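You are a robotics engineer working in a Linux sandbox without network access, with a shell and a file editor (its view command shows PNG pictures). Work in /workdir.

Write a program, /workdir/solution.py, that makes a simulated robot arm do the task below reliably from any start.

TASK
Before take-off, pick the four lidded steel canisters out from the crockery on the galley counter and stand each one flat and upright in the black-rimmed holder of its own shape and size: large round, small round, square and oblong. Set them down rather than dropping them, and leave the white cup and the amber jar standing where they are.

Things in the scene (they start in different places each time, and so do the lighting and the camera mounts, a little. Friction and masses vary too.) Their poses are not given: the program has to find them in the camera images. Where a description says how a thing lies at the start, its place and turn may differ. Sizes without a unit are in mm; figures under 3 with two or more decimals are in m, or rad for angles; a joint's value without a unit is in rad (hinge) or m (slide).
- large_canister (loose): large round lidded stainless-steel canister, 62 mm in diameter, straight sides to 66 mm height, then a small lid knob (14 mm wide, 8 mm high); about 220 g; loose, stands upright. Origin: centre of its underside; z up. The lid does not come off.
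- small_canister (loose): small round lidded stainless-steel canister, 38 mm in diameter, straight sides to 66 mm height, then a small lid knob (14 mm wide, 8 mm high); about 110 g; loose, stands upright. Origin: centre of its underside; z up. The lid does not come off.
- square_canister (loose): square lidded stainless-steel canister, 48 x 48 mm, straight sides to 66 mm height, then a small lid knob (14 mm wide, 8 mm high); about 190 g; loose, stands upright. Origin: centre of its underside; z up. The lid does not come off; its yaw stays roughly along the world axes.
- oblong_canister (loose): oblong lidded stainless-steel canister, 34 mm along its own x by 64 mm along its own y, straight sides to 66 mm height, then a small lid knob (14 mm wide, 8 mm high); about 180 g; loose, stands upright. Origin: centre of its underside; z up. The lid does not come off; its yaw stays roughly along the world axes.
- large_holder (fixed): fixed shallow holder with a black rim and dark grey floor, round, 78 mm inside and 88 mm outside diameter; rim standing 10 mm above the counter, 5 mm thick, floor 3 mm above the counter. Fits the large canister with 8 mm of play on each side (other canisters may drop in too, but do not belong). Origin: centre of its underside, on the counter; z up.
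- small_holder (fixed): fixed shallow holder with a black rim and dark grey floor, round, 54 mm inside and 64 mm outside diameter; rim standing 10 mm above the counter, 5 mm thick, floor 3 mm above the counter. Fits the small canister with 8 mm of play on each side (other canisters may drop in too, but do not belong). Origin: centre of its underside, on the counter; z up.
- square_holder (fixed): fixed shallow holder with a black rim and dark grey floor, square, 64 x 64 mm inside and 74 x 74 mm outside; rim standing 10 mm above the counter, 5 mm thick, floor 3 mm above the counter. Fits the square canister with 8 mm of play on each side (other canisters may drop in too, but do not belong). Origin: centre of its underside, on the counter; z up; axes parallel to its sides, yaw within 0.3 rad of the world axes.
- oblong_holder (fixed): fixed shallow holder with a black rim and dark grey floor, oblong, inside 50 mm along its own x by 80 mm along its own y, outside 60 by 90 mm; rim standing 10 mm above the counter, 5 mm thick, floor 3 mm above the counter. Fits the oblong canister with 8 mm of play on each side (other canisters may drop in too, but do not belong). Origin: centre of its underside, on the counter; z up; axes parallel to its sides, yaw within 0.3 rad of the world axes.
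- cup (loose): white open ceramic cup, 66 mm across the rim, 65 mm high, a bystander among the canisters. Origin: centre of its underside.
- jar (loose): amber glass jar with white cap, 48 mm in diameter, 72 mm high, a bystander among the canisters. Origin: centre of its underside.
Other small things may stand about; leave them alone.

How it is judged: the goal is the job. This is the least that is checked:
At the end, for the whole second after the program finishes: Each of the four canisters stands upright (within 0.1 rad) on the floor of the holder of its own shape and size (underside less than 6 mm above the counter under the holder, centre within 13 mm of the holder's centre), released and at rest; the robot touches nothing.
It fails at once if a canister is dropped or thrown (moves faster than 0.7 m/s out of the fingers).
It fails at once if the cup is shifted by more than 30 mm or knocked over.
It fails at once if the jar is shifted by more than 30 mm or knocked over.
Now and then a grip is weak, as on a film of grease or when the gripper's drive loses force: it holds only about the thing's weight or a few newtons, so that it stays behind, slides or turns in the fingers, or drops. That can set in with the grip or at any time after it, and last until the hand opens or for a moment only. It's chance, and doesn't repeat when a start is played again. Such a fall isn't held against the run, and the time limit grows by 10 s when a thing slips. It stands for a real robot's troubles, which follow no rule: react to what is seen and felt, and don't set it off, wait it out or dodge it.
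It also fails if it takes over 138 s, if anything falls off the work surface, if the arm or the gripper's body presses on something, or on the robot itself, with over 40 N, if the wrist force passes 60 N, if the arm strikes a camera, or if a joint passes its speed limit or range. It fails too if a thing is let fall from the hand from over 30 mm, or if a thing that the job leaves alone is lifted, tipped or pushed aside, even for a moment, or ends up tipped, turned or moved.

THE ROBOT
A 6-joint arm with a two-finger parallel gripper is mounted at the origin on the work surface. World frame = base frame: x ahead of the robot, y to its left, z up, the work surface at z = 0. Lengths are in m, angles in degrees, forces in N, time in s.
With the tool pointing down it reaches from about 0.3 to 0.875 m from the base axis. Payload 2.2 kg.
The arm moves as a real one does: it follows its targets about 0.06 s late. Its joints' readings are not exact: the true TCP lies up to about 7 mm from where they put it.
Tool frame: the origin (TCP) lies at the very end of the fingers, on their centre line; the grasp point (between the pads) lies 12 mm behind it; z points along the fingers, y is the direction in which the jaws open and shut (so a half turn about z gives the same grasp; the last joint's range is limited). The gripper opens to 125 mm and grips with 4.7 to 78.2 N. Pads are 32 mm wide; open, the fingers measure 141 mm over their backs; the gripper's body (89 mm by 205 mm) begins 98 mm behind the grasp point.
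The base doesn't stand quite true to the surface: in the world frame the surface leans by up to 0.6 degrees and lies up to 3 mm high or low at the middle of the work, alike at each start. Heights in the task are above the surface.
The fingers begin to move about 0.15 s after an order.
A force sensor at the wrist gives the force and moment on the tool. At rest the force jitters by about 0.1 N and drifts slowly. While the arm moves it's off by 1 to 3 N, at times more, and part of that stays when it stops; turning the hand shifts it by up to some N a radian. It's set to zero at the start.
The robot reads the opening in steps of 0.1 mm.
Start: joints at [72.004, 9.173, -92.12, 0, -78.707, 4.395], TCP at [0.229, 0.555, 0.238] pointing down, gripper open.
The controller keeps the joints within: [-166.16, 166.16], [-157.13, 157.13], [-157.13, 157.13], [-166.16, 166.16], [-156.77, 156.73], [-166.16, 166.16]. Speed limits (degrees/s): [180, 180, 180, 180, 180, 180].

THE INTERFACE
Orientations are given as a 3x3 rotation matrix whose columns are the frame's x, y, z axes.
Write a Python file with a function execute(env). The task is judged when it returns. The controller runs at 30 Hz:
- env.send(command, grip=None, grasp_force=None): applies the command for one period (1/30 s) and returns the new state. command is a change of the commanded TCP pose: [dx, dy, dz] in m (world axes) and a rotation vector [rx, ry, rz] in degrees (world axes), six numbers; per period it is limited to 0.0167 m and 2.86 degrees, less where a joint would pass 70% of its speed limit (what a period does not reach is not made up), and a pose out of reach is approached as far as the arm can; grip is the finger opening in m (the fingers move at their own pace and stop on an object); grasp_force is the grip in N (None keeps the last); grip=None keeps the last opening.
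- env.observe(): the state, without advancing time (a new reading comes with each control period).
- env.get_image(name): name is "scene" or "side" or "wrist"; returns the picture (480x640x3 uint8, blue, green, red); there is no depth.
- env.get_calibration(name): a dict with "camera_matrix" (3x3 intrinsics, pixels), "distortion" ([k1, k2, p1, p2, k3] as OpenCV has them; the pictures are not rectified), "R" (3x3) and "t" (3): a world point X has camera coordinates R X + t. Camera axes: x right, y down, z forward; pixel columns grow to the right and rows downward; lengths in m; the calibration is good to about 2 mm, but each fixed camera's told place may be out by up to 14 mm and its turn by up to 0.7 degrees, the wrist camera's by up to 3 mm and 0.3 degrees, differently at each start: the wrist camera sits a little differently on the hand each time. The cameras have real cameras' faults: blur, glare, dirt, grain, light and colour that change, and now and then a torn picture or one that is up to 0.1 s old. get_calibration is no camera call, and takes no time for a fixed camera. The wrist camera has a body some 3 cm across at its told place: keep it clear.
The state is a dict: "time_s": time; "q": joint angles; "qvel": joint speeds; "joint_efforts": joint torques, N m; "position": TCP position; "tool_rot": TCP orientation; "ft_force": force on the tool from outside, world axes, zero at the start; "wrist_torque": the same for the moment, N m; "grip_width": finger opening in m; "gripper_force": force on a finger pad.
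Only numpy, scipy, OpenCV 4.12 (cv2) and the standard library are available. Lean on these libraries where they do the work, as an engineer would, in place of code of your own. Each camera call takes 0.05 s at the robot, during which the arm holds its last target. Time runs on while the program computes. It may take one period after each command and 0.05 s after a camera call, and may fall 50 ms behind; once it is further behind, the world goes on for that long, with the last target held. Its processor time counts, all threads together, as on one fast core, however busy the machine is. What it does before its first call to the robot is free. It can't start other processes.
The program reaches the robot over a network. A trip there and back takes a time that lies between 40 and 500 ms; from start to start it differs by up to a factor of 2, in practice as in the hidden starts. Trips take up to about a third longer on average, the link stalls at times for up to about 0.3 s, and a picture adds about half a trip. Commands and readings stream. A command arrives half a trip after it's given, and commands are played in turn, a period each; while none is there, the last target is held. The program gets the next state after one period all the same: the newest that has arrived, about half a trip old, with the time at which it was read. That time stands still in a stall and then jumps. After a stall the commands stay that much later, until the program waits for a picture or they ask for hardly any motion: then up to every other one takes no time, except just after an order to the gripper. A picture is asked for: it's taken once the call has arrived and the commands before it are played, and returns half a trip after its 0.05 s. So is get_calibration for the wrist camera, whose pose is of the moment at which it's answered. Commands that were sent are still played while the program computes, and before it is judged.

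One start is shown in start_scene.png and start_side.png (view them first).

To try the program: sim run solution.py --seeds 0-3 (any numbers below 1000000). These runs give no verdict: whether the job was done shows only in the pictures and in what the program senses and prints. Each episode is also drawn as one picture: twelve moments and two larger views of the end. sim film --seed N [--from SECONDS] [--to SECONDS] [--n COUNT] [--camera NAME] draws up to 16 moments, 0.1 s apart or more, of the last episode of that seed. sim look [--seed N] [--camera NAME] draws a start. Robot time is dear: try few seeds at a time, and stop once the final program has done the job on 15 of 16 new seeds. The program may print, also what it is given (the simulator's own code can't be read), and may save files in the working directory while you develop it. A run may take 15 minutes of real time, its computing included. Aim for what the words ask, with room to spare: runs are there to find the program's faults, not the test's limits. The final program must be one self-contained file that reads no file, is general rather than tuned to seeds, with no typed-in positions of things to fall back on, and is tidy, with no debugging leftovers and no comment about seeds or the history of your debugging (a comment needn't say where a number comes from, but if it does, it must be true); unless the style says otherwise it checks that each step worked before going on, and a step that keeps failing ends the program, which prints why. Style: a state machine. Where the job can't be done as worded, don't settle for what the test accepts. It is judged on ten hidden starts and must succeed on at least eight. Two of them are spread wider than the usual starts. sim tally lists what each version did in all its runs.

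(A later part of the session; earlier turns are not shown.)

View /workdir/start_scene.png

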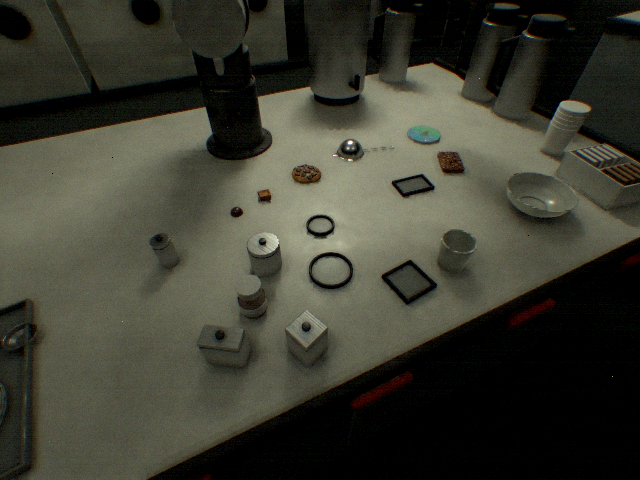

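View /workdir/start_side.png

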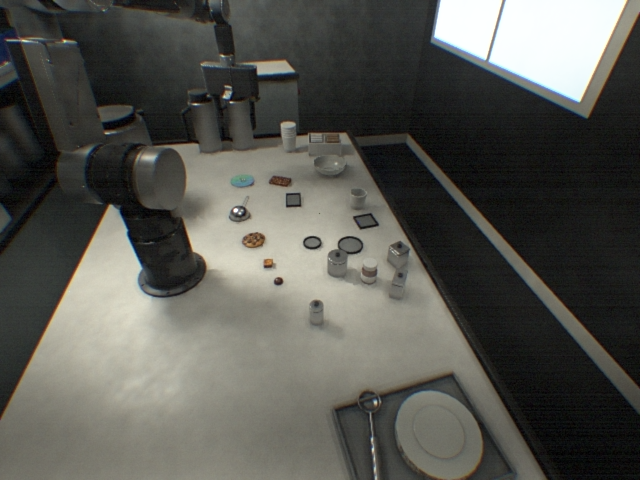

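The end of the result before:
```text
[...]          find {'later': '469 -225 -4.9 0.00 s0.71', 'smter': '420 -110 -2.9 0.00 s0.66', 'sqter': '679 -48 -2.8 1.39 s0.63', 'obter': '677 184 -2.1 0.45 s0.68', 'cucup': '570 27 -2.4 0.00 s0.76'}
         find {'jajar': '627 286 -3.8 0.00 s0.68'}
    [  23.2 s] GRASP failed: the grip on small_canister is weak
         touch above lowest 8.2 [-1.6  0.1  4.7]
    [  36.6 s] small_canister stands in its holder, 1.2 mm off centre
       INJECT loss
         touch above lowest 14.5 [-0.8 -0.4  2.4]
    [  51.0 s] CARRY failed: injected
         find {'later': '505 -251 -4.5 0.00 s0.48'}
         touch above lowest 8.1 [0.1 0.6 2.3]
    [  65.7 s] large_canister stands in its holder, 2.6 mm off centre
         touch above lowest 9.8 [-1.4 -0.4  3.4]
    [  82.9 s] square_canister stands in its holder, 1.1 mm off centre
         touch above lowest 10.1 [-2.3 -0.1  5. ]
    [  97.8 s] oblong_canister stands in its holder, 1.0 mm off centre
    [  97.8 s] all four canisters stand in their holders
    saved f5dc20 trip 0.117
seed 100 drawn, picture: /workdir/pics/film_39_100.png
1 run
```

```bash
cd /workdir; sim run solution.py --seeds 200-207 | tee data/v1.txt | grep -v "printed:\|drawn"
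```

```text
seed 200: ran (78.34 s, 2.15 s of it while the program computed)
  peaks (forces smoothed over 0.04 s; joint_speed as a share of its limit): {'wrist_N': 9.85, 'joint_speed': 0.35}
    [  31.7 s] large_canister stands in its holder, 0.4 mm off centre
    [  45.8 s] small_canister stands in its holder, 1.0 mm off centre
    [  61.5 s] oblong_canister stands in its holder, 0.7 mm off centre
    [  77.0 s] square_canister stands in its holder, 1.3 mm off centre
    [  77.0 s] all four canisters stand in their holders
seed 201: ran (81.54 s, 2.16 s of it while the program computed)
  peaks (forces smoothed over 0.04 s; joint_speed as a share of its limit): {'wrist_N': 9.42, 'joint_speed': 0.48}
    [  29.2 s] small_canister stands in its holder, 1.9 mm off centre
    [  46.2 s] oblong_canister stands in its holder, 1.5 mm off centre
    [  60.2 s] large_canister stands in its holder, 1.0 mm off centre
    [  80.2 s] square_canister stands in its holder, 5.1 mm off centre
    [  80.2 s] all four canisters stand in their holders
seed 202: ran (79.54 s, 2.17 s of it while the program computed)
  peaks (forces smoothed over 0.04 s; joint_speed as a share of its limit): {'wrist_N': 8.47, 'joint_speed': 0.39}
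    [  31.6 s] small_canister stands in its holder, 0.6 mm off centre
    [  48.4 s] oblong_canister stands in its holder, 0.3 mm off centre
    [  62.5 s] large_canister stands in its holder, 0.3 mm off centre
    [  78.2 s] square_canister stands in its holder, 0.5 mm off centre
    [  78.2 s] all four canisters stand in their holders
seed 203: ran (75.53 s, 2.3 s of it while the program computed)
  peaks (forces smoothed over 0.04 s; joint_speed as a share of its limit): {'wrist_N': 11.05, 'joint_speed': 0.47}
    [  30.6 s] small_canister stands in its holder, 1.0 mm off centre
    [  45.5 s] square_canister stands in its holder, 0.8 mm off centre
    [  59.8 s] large_canister stands in its holder, 0.5 mm off centre
    [  74.2 s] oblong_canister stands in its holder, 1.6 mm off centre
    [  74.2 s] all four canisters stand in their holders
seed 204: ran (79.77 s, 2.29 s of it while the program computed)
  peaks (forces smoothed over 0.04 s; joint_speed as a share of its limit): {'wrist_N': 10.47, 'joint_speed': 0.29}
    [  30.2 s] small_canister stands in its holder, 0.8 mm off centre
    [  47.4 s] oblong_canister stands in its holder, 0.6 mm off centre
    [  63.6 s] large_canister stands in its holder, 1.8 mm off centre
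    [  78.4 s] square_canister stands in its holder, 1.3 mm off centre
    [  78.4 s] all four canisters stand in their holders
seed 205: ran (89.68 s, 2.19 s of it while the program computed)
  peaks (forces smoothed over 0.04 s; joint_speed as a share of its limit): {'wrist_N': 12.59, 'joint_speed': 0.36}
    [  31.0 s] small_canister stands in its holder, 0.5 mm off centre
    [  37.7 s] GRASP failed: the grip on large_canister is weak
    [  50.7 s] large_canister stands in its holder, 0.8 mm off centre
    [  69.4 s] oblong_canister stands in its holder, 1.5 mm off centre
    [  88.3 s] square_canister stands in its holder, 0.5 mm off centre
    [  88.3 s] all four canisters stand in their holders
seed 206: ran (72.69 s, 2.13 s of it while the program computed)
  peaks (forces smoothed over 0.04 s; joint_speed as a share of its limit): {'wrist_N': 8.4, 'joint_speed': 0.36}
    [  27.8 s] small_canister stands in its holder, 0.7 mm off centre
    [  41.1 s] large_canister stands in its holder, 1.6 mm off centre
    [  55.2 s] square_canister stands in its holder, 0.6 mm off centre
    [  71.3 s] oblong_canister stands in its holder, 1.2 mm off centre
    [  71.3 s] all four canisters stand in their holders
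seed 207: ran (77.28 s, 2.34 s of it while the program computed)
  peaks (forces smoothed over 0.04 s; joint_speed as a share of its limit): {'wrist_N': 9.41, 'joint_speed': 0.33}
    [  32.2 s] square_canister stands in its holder, 1.0 mm off centre
    [  44.9 s] small_canister stands in its holder, 0.9 mm off centre
    [  59.2 s] oblong_canister stands in its holder, 0.7 mm off centre
    [  75.9 s] large_canister stands in its holder, 1.3 mm off centre
    [  75.9 s] all four canisters stand in their holders
8 run
```

```bash
cd /workdir; sim run solution.py --seeds 208-215 | tee data/v2.txt | grep -v "printed:\|drawn"; python3 -c "
import cv2,glob,numpy as np
for k,r in enumerate((range(200,208),range(208,216))):
    ims=[]
    for s in r:
        im=cv2.imread(sorted(glob.glob(f'pics/film_*_{s}.png'))[-1])
        a=np.hstack([cv2.resize(im[50:200,30:270],(480,300),interpolation=cv2.INTER_CUBIC),cv2.resize(im[500:650,930:1170],(480,300),interpolation=cv2.INTER_CUBIC)]); cv2.putText(a,str(s),(5,25),0,.8,(0,255,255),2); ims.append(a)
    cv2.imwrite(f'data/e{k}.png',np.vstack([np.hstack(ims[i:i+2]) for i in range(0,8,2)]))
ims=[cv2.resize(cv2.imread(sorted(glob.glob(f'pics/film_*_{s}.png'))[-1])[800:1030,830:1040],(480,526),interpolation=cv2.INTER_CUBIC) for s in range(200,216)]
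cv2.imwrite('data/e2.png',np.vstack([np.hstack(ims[i:i+4]) for i in range(0,16,4)]))
"
```

View /workdir/data/e0.png

View /workdir/data/e1.png

View /workdir/data/e2.png

```text
seed 208: ran (79.18 s, 2.27 s of it while the program computed)
  peaks (forces smoothed over 0.04 s; joint_speed as a share of its limit): {'wrist_N': 13.56, 'joint_speed': 0.29}
    [  32.1 s] large_canister stands in its holder, 1.3 mm off centre
    [  46.4 s] small_canister stands in its holder, 1.3 mm off centre
    [  60.2 s] square_canister stands in its holder, 0.5 mm off centre
    [  77.8 s] oblong_canister stands in its holder, 0.6 mm off centre
    [  77.8 s] all four canisters stand in their holders
seed 209: ran (78.98 s, 2.14 s of it while the program computed)
  peaks (forces smoothed over 0.04 s; joint_speed as a share of its limit): {'wrist_N': 6.42, 'joint_speed': 0.27}
    [  30.2 s] small_canister stands in its holder, 1.9 mm off centre
    [  45.2 s] large_canister stands in its holder, 2.1 mm off centre
    [  60.5 s] square_canister stands in its holder, 0.4 mm off centre
    [  77.6 s] oblong_canister stands in its holder, 0.4 mm off centre
    [  77.6 s] all four canisters stand in their holders
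seed 210: ran (79.13 s, 2.24 s of it while the program computed)
  peaks (forces smoothed over 0.04 s; joint_speed as a share of its limit): {'wrist_N': 9.9, 'joint_speed': 0.33}
    [  33.2 s] small_canister stands in its holder, 1.4 mm off centre
    [  48.5 s] large_canister stands in its holder, 0.6 mm off centre
    [  62.2 s] square_canister stands in its holder, 1.3 mm off centre
    [  77.8 s] oblong_canister stands in its holder, 0.6 mm off centre
    [  77.8 s] all four canisters stand in their holders
seed 211: ran (73.48 s, 2.11 s of it while the program computed)
  peaks (forces smoothed over 0.04 s; joint_speed as a share of its limit): {'wrist_N': 11.58, 'joint_speed': 0.52}
    [  29.6 s] small_canister stands in its holder, 0.8 mm off centre
    [  42.8 s] square_canister stands in its holder, 0.6 mm off centre
    [  58.5 s] large_canister stands in its holder, 0.5 mm off centre
    [  72.1 s] oblong_canister stands in its holder, 1.3 mm off centre
    [  72.1 s] all four canisters stand in their holders
seed 212: ran (98.91 s, 2.27 s of it while the program computed)
  peaks (forces smoothed over 0.04 s; joint_speed as a share of its limit): {'wrist_N': 13.08, 'joint_speed': 0.55}
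    [  32.2 s] large_canister stands in its holder, 1.0 mm off centre
    [  51.3 s] small_canister stands in its holder, 1.2 mm off centre
    [  70.1 s] square_canister stands in its holder, 1.1 mm off centre
    [  77.1 s] GRASP failed: the grip on oblong_canister is weak
    [  97.5 s] oblong_canister stands in its holder, 2.0 mm off centre
    [  97.5 s] all four canisters stand in their holders
seed 213: ran (77.88 s, 2.1 s of it while the program computed)
  peaks (forces smoothed over 0.04 s; joint_speed as a share of its limit): {'wrist_N': 10.08, 'joint_speed': 0.27}
    [  29.5 s] square_canister stands in its holder, 0.3 mm off centre
    [  45.0 s] small_canister stands in its holder, 1.1 mm off centre
    [  62.7 s] oblong_canister stands in its holder, 0.4 mm off centre
    [  76.5 s] large_canister stands in its holder, 0.5 mm off centre
    [  76.5 s] all four canisters stand in their holders
seed 214: ran (82.23 s, 2.33 s of it while the program computed)
  peaks (forces smoothed over 0.04 s; joint_speed as a share of its limit): {'wrist_N': 11.05, 'joint_speed': 0.3}
    [  32.9 s] large_canister stands in its holder, 0.4 mm off centre
    [  47.6 s] small_canister stands in its holder, 0.9 mm off centre
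    [  64.4 s] oblong_canister stands in its holder, 0.7 mm off centre
    [  80.9 s] square_canister stands in its holder, 0.3 mm off centre
    [  80.9 s] all four canisters stand in their holders
seed 215: ran (77.43 s, 2.23 s of it while the program computed)
  peaks (forces smoothed over 0.04 s; joint_speed as a share of its limit): {'wrist_N': 14.54, 'joint_speed': 0.41}
    [  31.4 s] small_canister stands in its holder, 0.3 mm off centre
    [  47.5 s] oblong_canister stands in its holder, 2.9 mm off centre
    [  61.6 s] large_canister stands in its holder, 1.2 mm off centre
    [  76.1 s] square_canister stands in its holder, 3.9 mm off centre
    [  76.1 s] all four canisters stand in their holders
8 run
```

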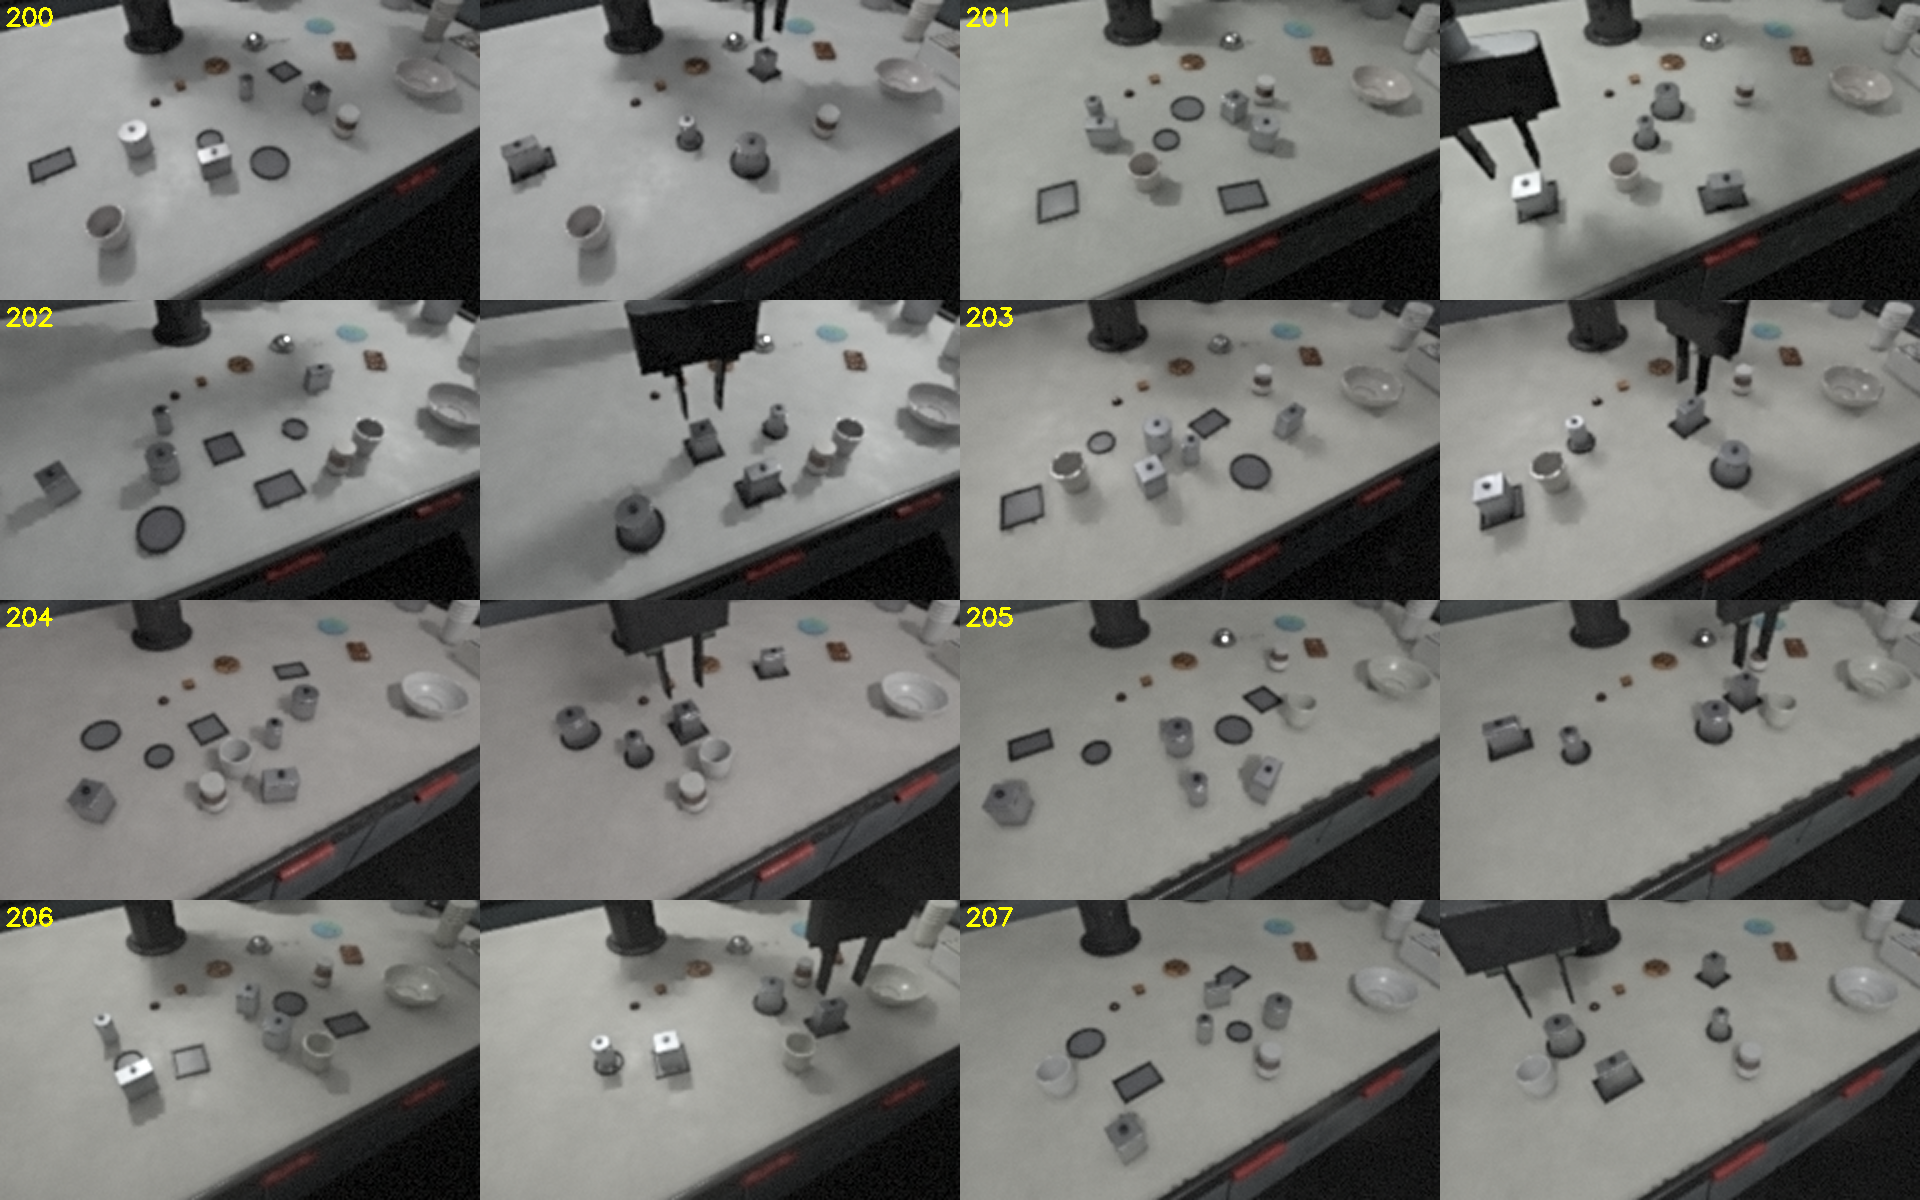

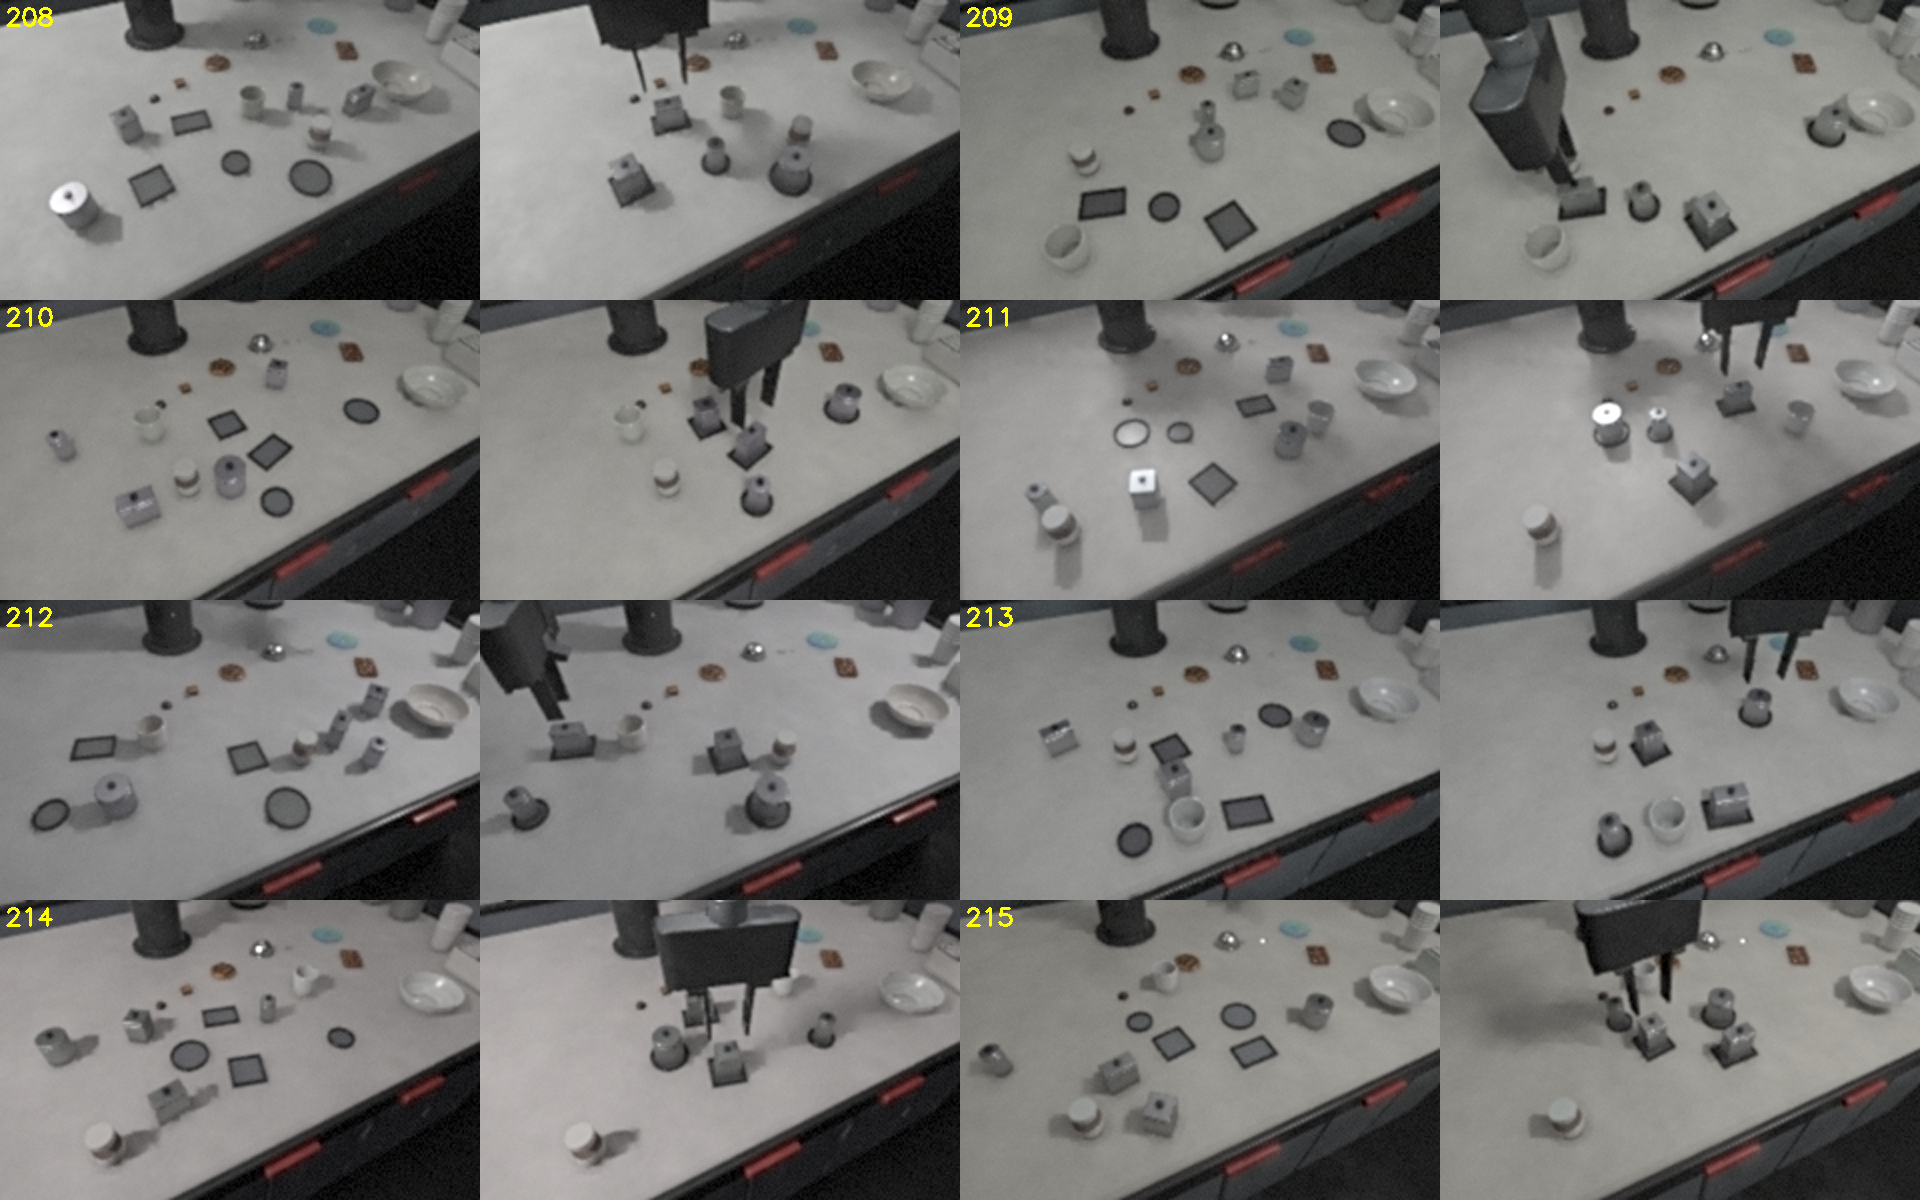

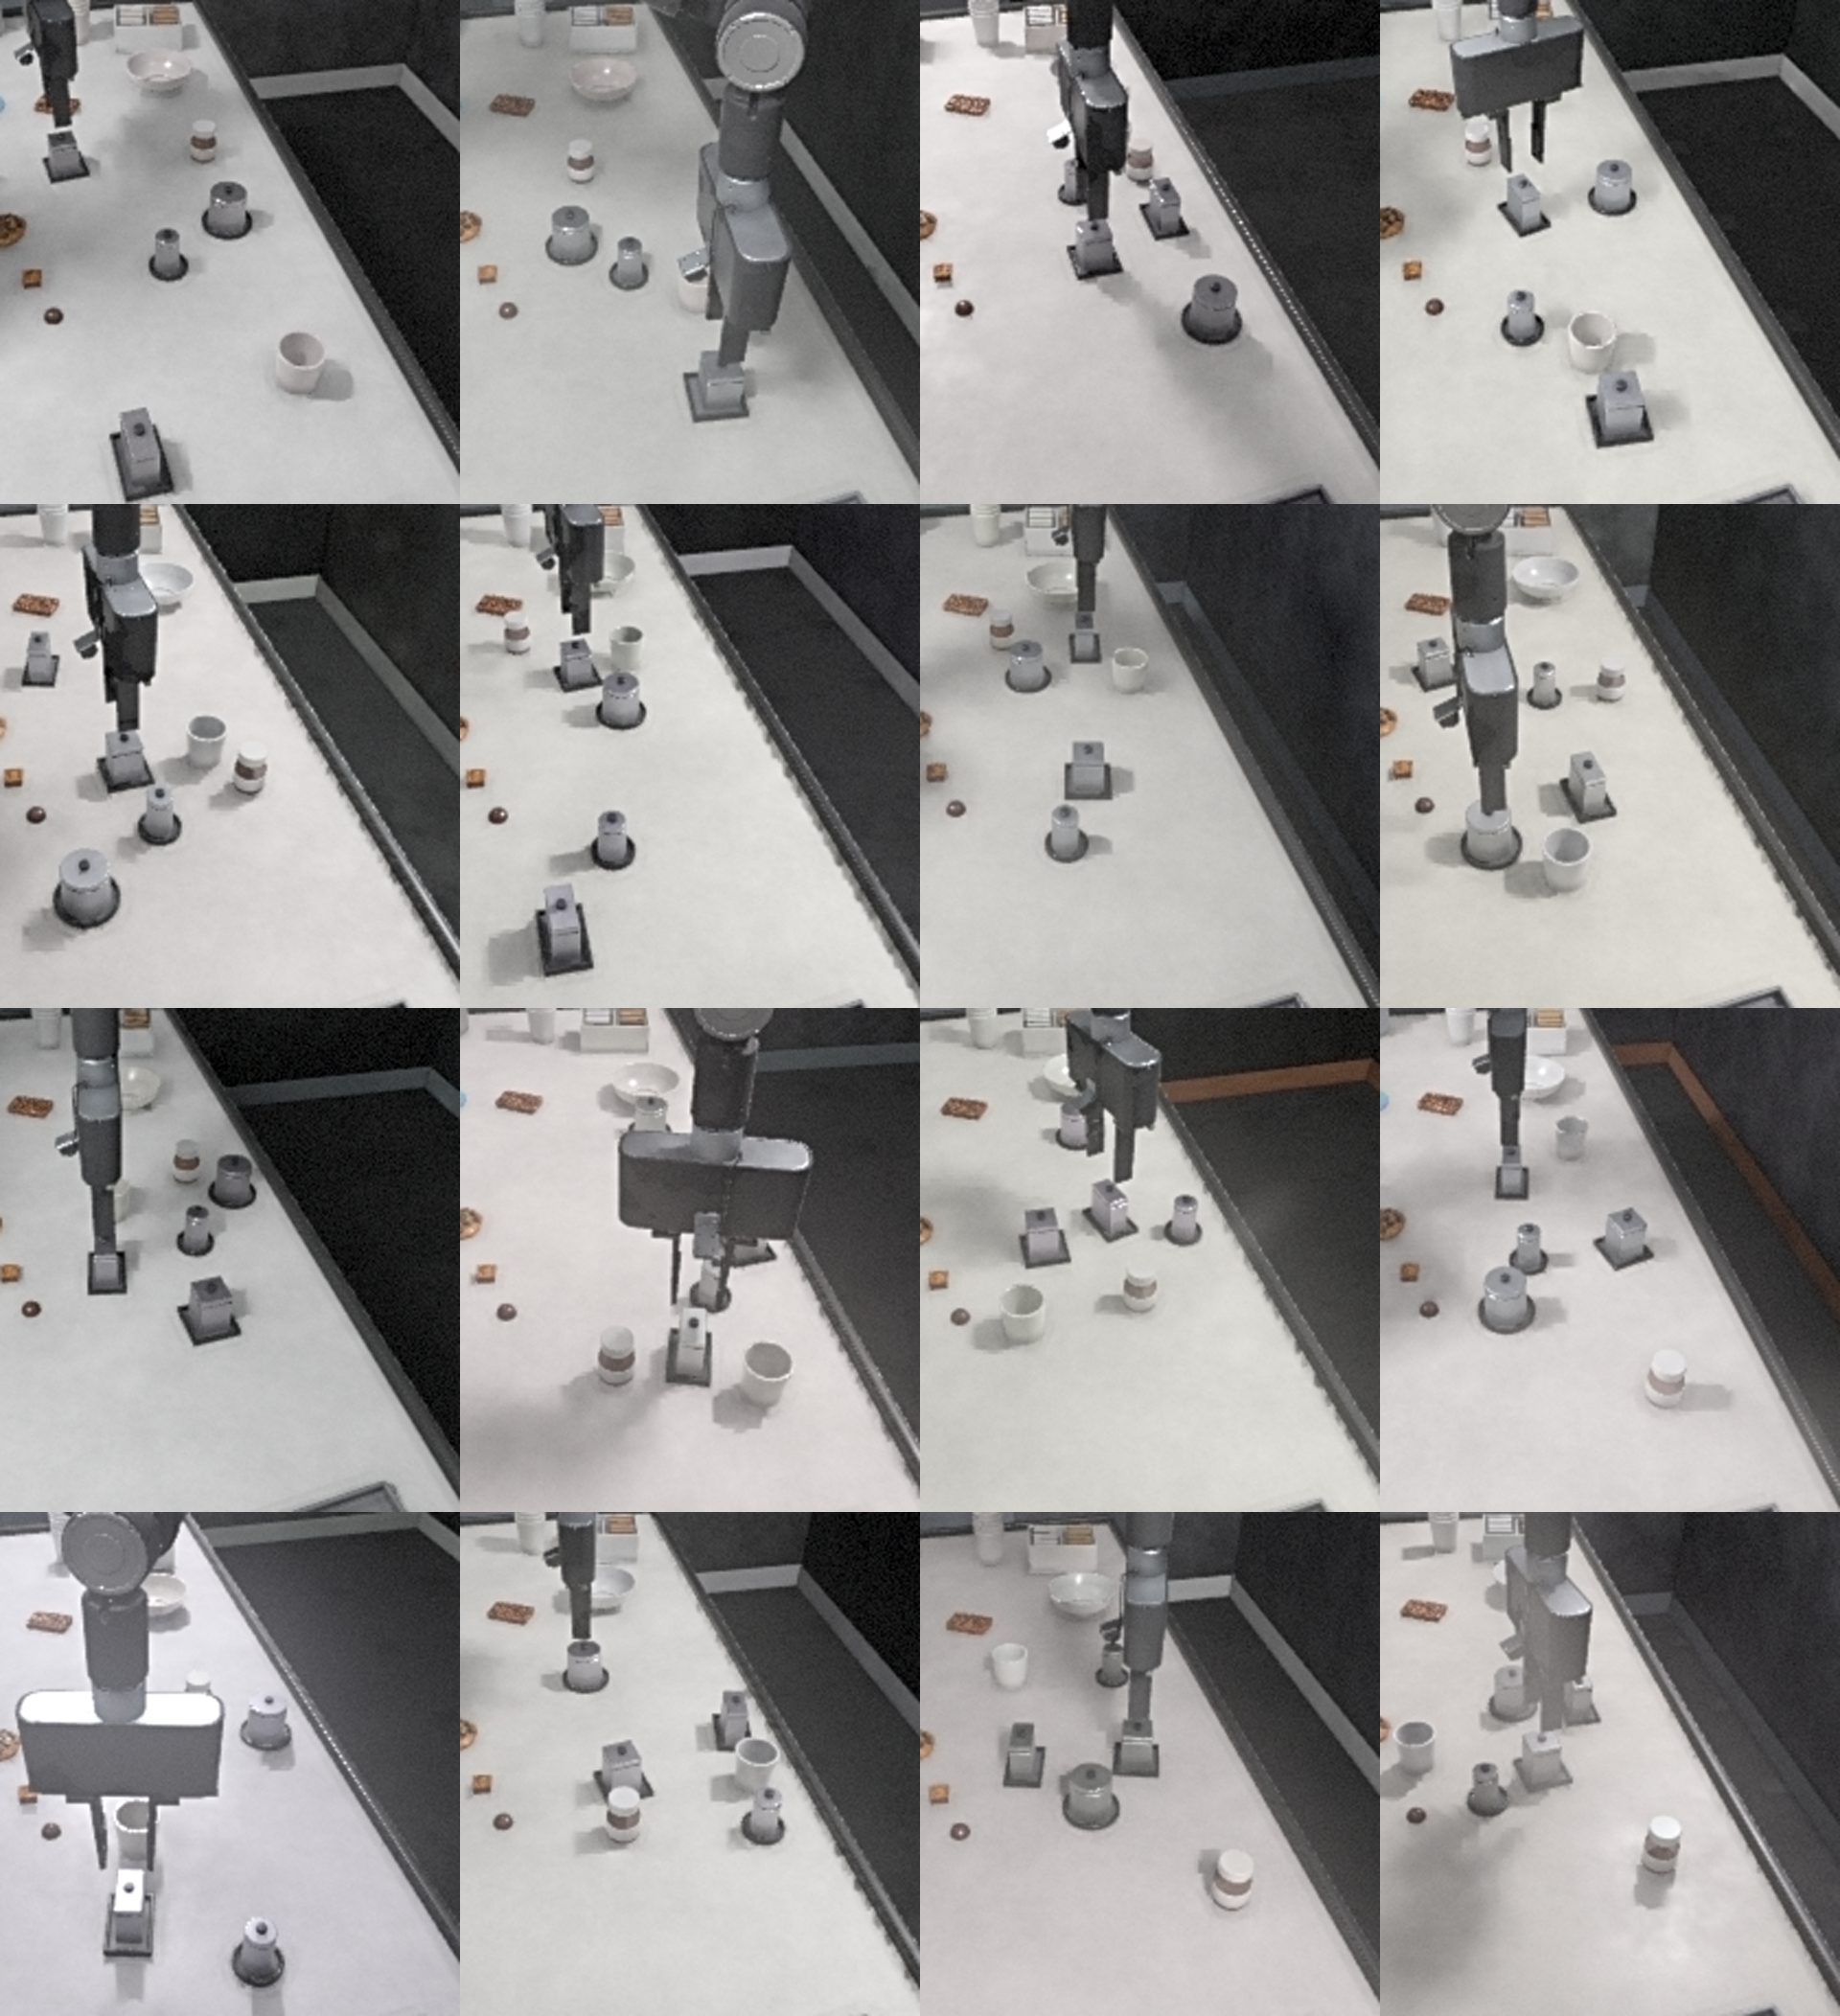

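```bash
cd /workdir; python3 -c "
import cv2,glob,numpy as np
cv2.imwrite('data/a.png',np.hstack([cv2.resize(cv2.imread(sorted(glob.glob(f'pics/film_*_{s}.png'))[-1])[780:1020,200:440],None,fx=3,fy=3,interpolation=cv2.INTER_CUBIC) for s in (201,215)]))"; sim tally | tail -20; grep -n -i "seed\|debug\|open(" solution.py; head -20 solution.py; wc -l solution.py
```

View /workdir/data/a.png

```text
version 1, dev/probe.py: 1 runs, on seeds 1; peak wrist force 4 N, highest fall 0 mm, largest shift of a thing to be left alone 0 mm
version 2, dev/collect.py: 5 runs, on seeds 5-9; peak wrist force 11 N, highest fall 0 mm, largest shift of a thing to be left alone 0 mm
version 3, dev/run.py: 3 runs, on seeds 1-3; peak wrist force 21 N, highest fall 0 mm, largest shift of a thing to be left alone 0 mm
version 4, dev/run.py: 4 runs, on seeds 1-4; peak wrist force 13 N, highest fall 0 mm, largest shift of a thing to be left alone 0 mm
version 5, dev/run.py: 6 runs, on seeds 5-10; peak wrist force 11 N, highest fall 0 mm, largest shift of a thing to be left alone 0 mm
version 6, dev/run.py: 6 runs, on seeds 5,8,11-14; peak wrist force 14 N, highest fall 0 mm, largest shift of a thing to be left alone 0 mm
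version 7, dev/run.py: 2 runs, on seeds 15-16; peak wrist force 5 N, highest fall 86 mm, largest shift of a thing to be left alone 0 mm
version 8, dev/run.py: 2 runs, on seeds 15-16; peak wrist force 15 N, highest fall 3 mm, largest shift of a thing to be left alone 0 mm
version 9, solution.py: 8 runs, on seeds 100-107; peak wrist force 12 N, highest fall 8 mm, largest shift of a thing to be left alone 0 mm
version 10, dev/run.py: 1 runs, on seeds 100; peak wrist force 5 N, highest fall 0 mm, largest shift of a thing to be left alone 0 mm
version 11, dev/run.py: 1 runs, on seeds 100; peak wrist force 12 N, highest fall 0 mm, largest shift of a thing to be left alone 0 mm
version 12, solution.py as it stands: 16 runs, on seeds 200-215; peak wrist force 14 N, highest fall 0 mm, largest shift of a thing to be left alone 0 mm
"""Stand four steel canisters in the holders of their own shape and size.

Everything is found with the wrist camera, by fitting 3D edge models to its pictures.
A state machine (class Job) runs the work:

    SURVEY -> CHOOSE -> INSPECT -> GRASP -> LIFT -> CARRY -> ALIGN -> SET_DOWN -> VERIFY -> CHOOSE ...

A canister that slips or is badly placed leads through RECOVER or SURVEY to a new pick.
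"""
import itertools
from collections import Counter, namedtuple
from enum import Enum, auto

import cv2
import numpy as np
from scipy.optimize import linear_sum_assignment
from scipy.spatial.transform import Rotation

cv2.setNumThreads(1)

868 solution.py
```

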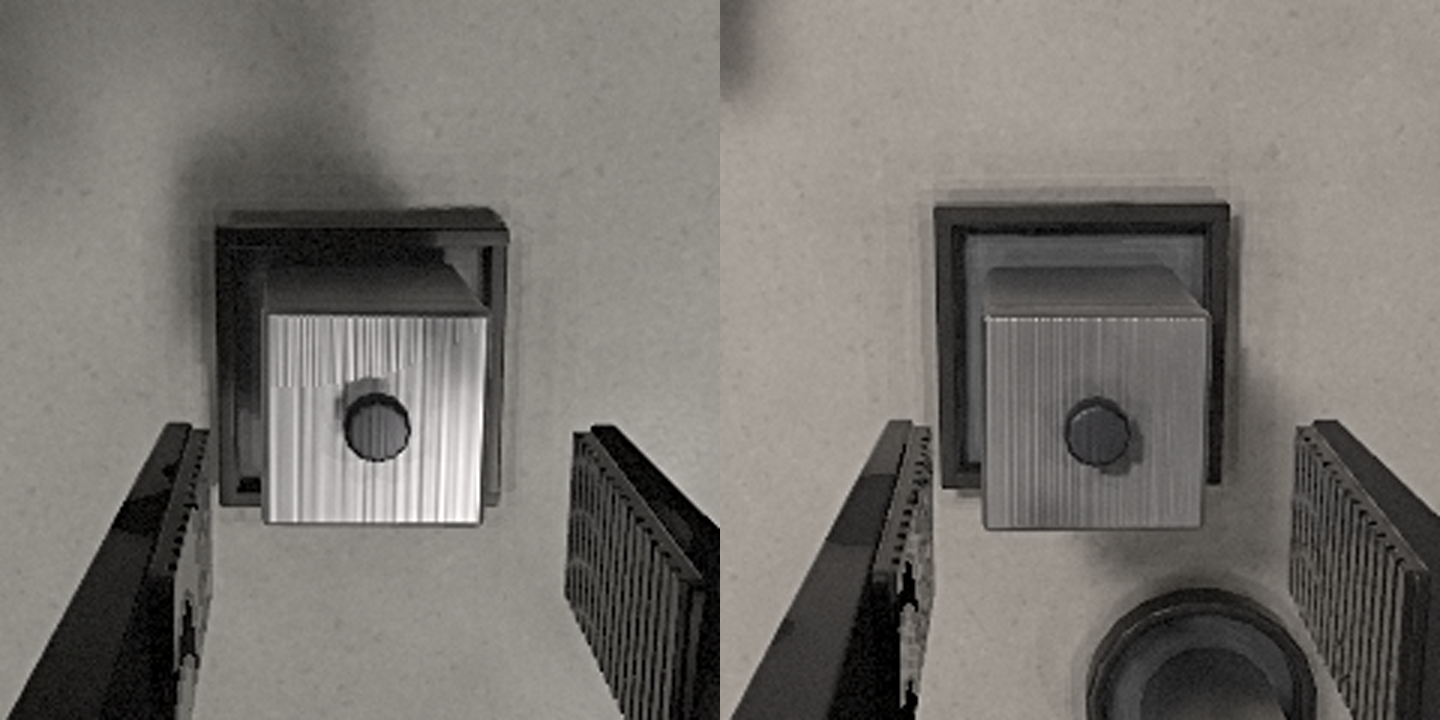

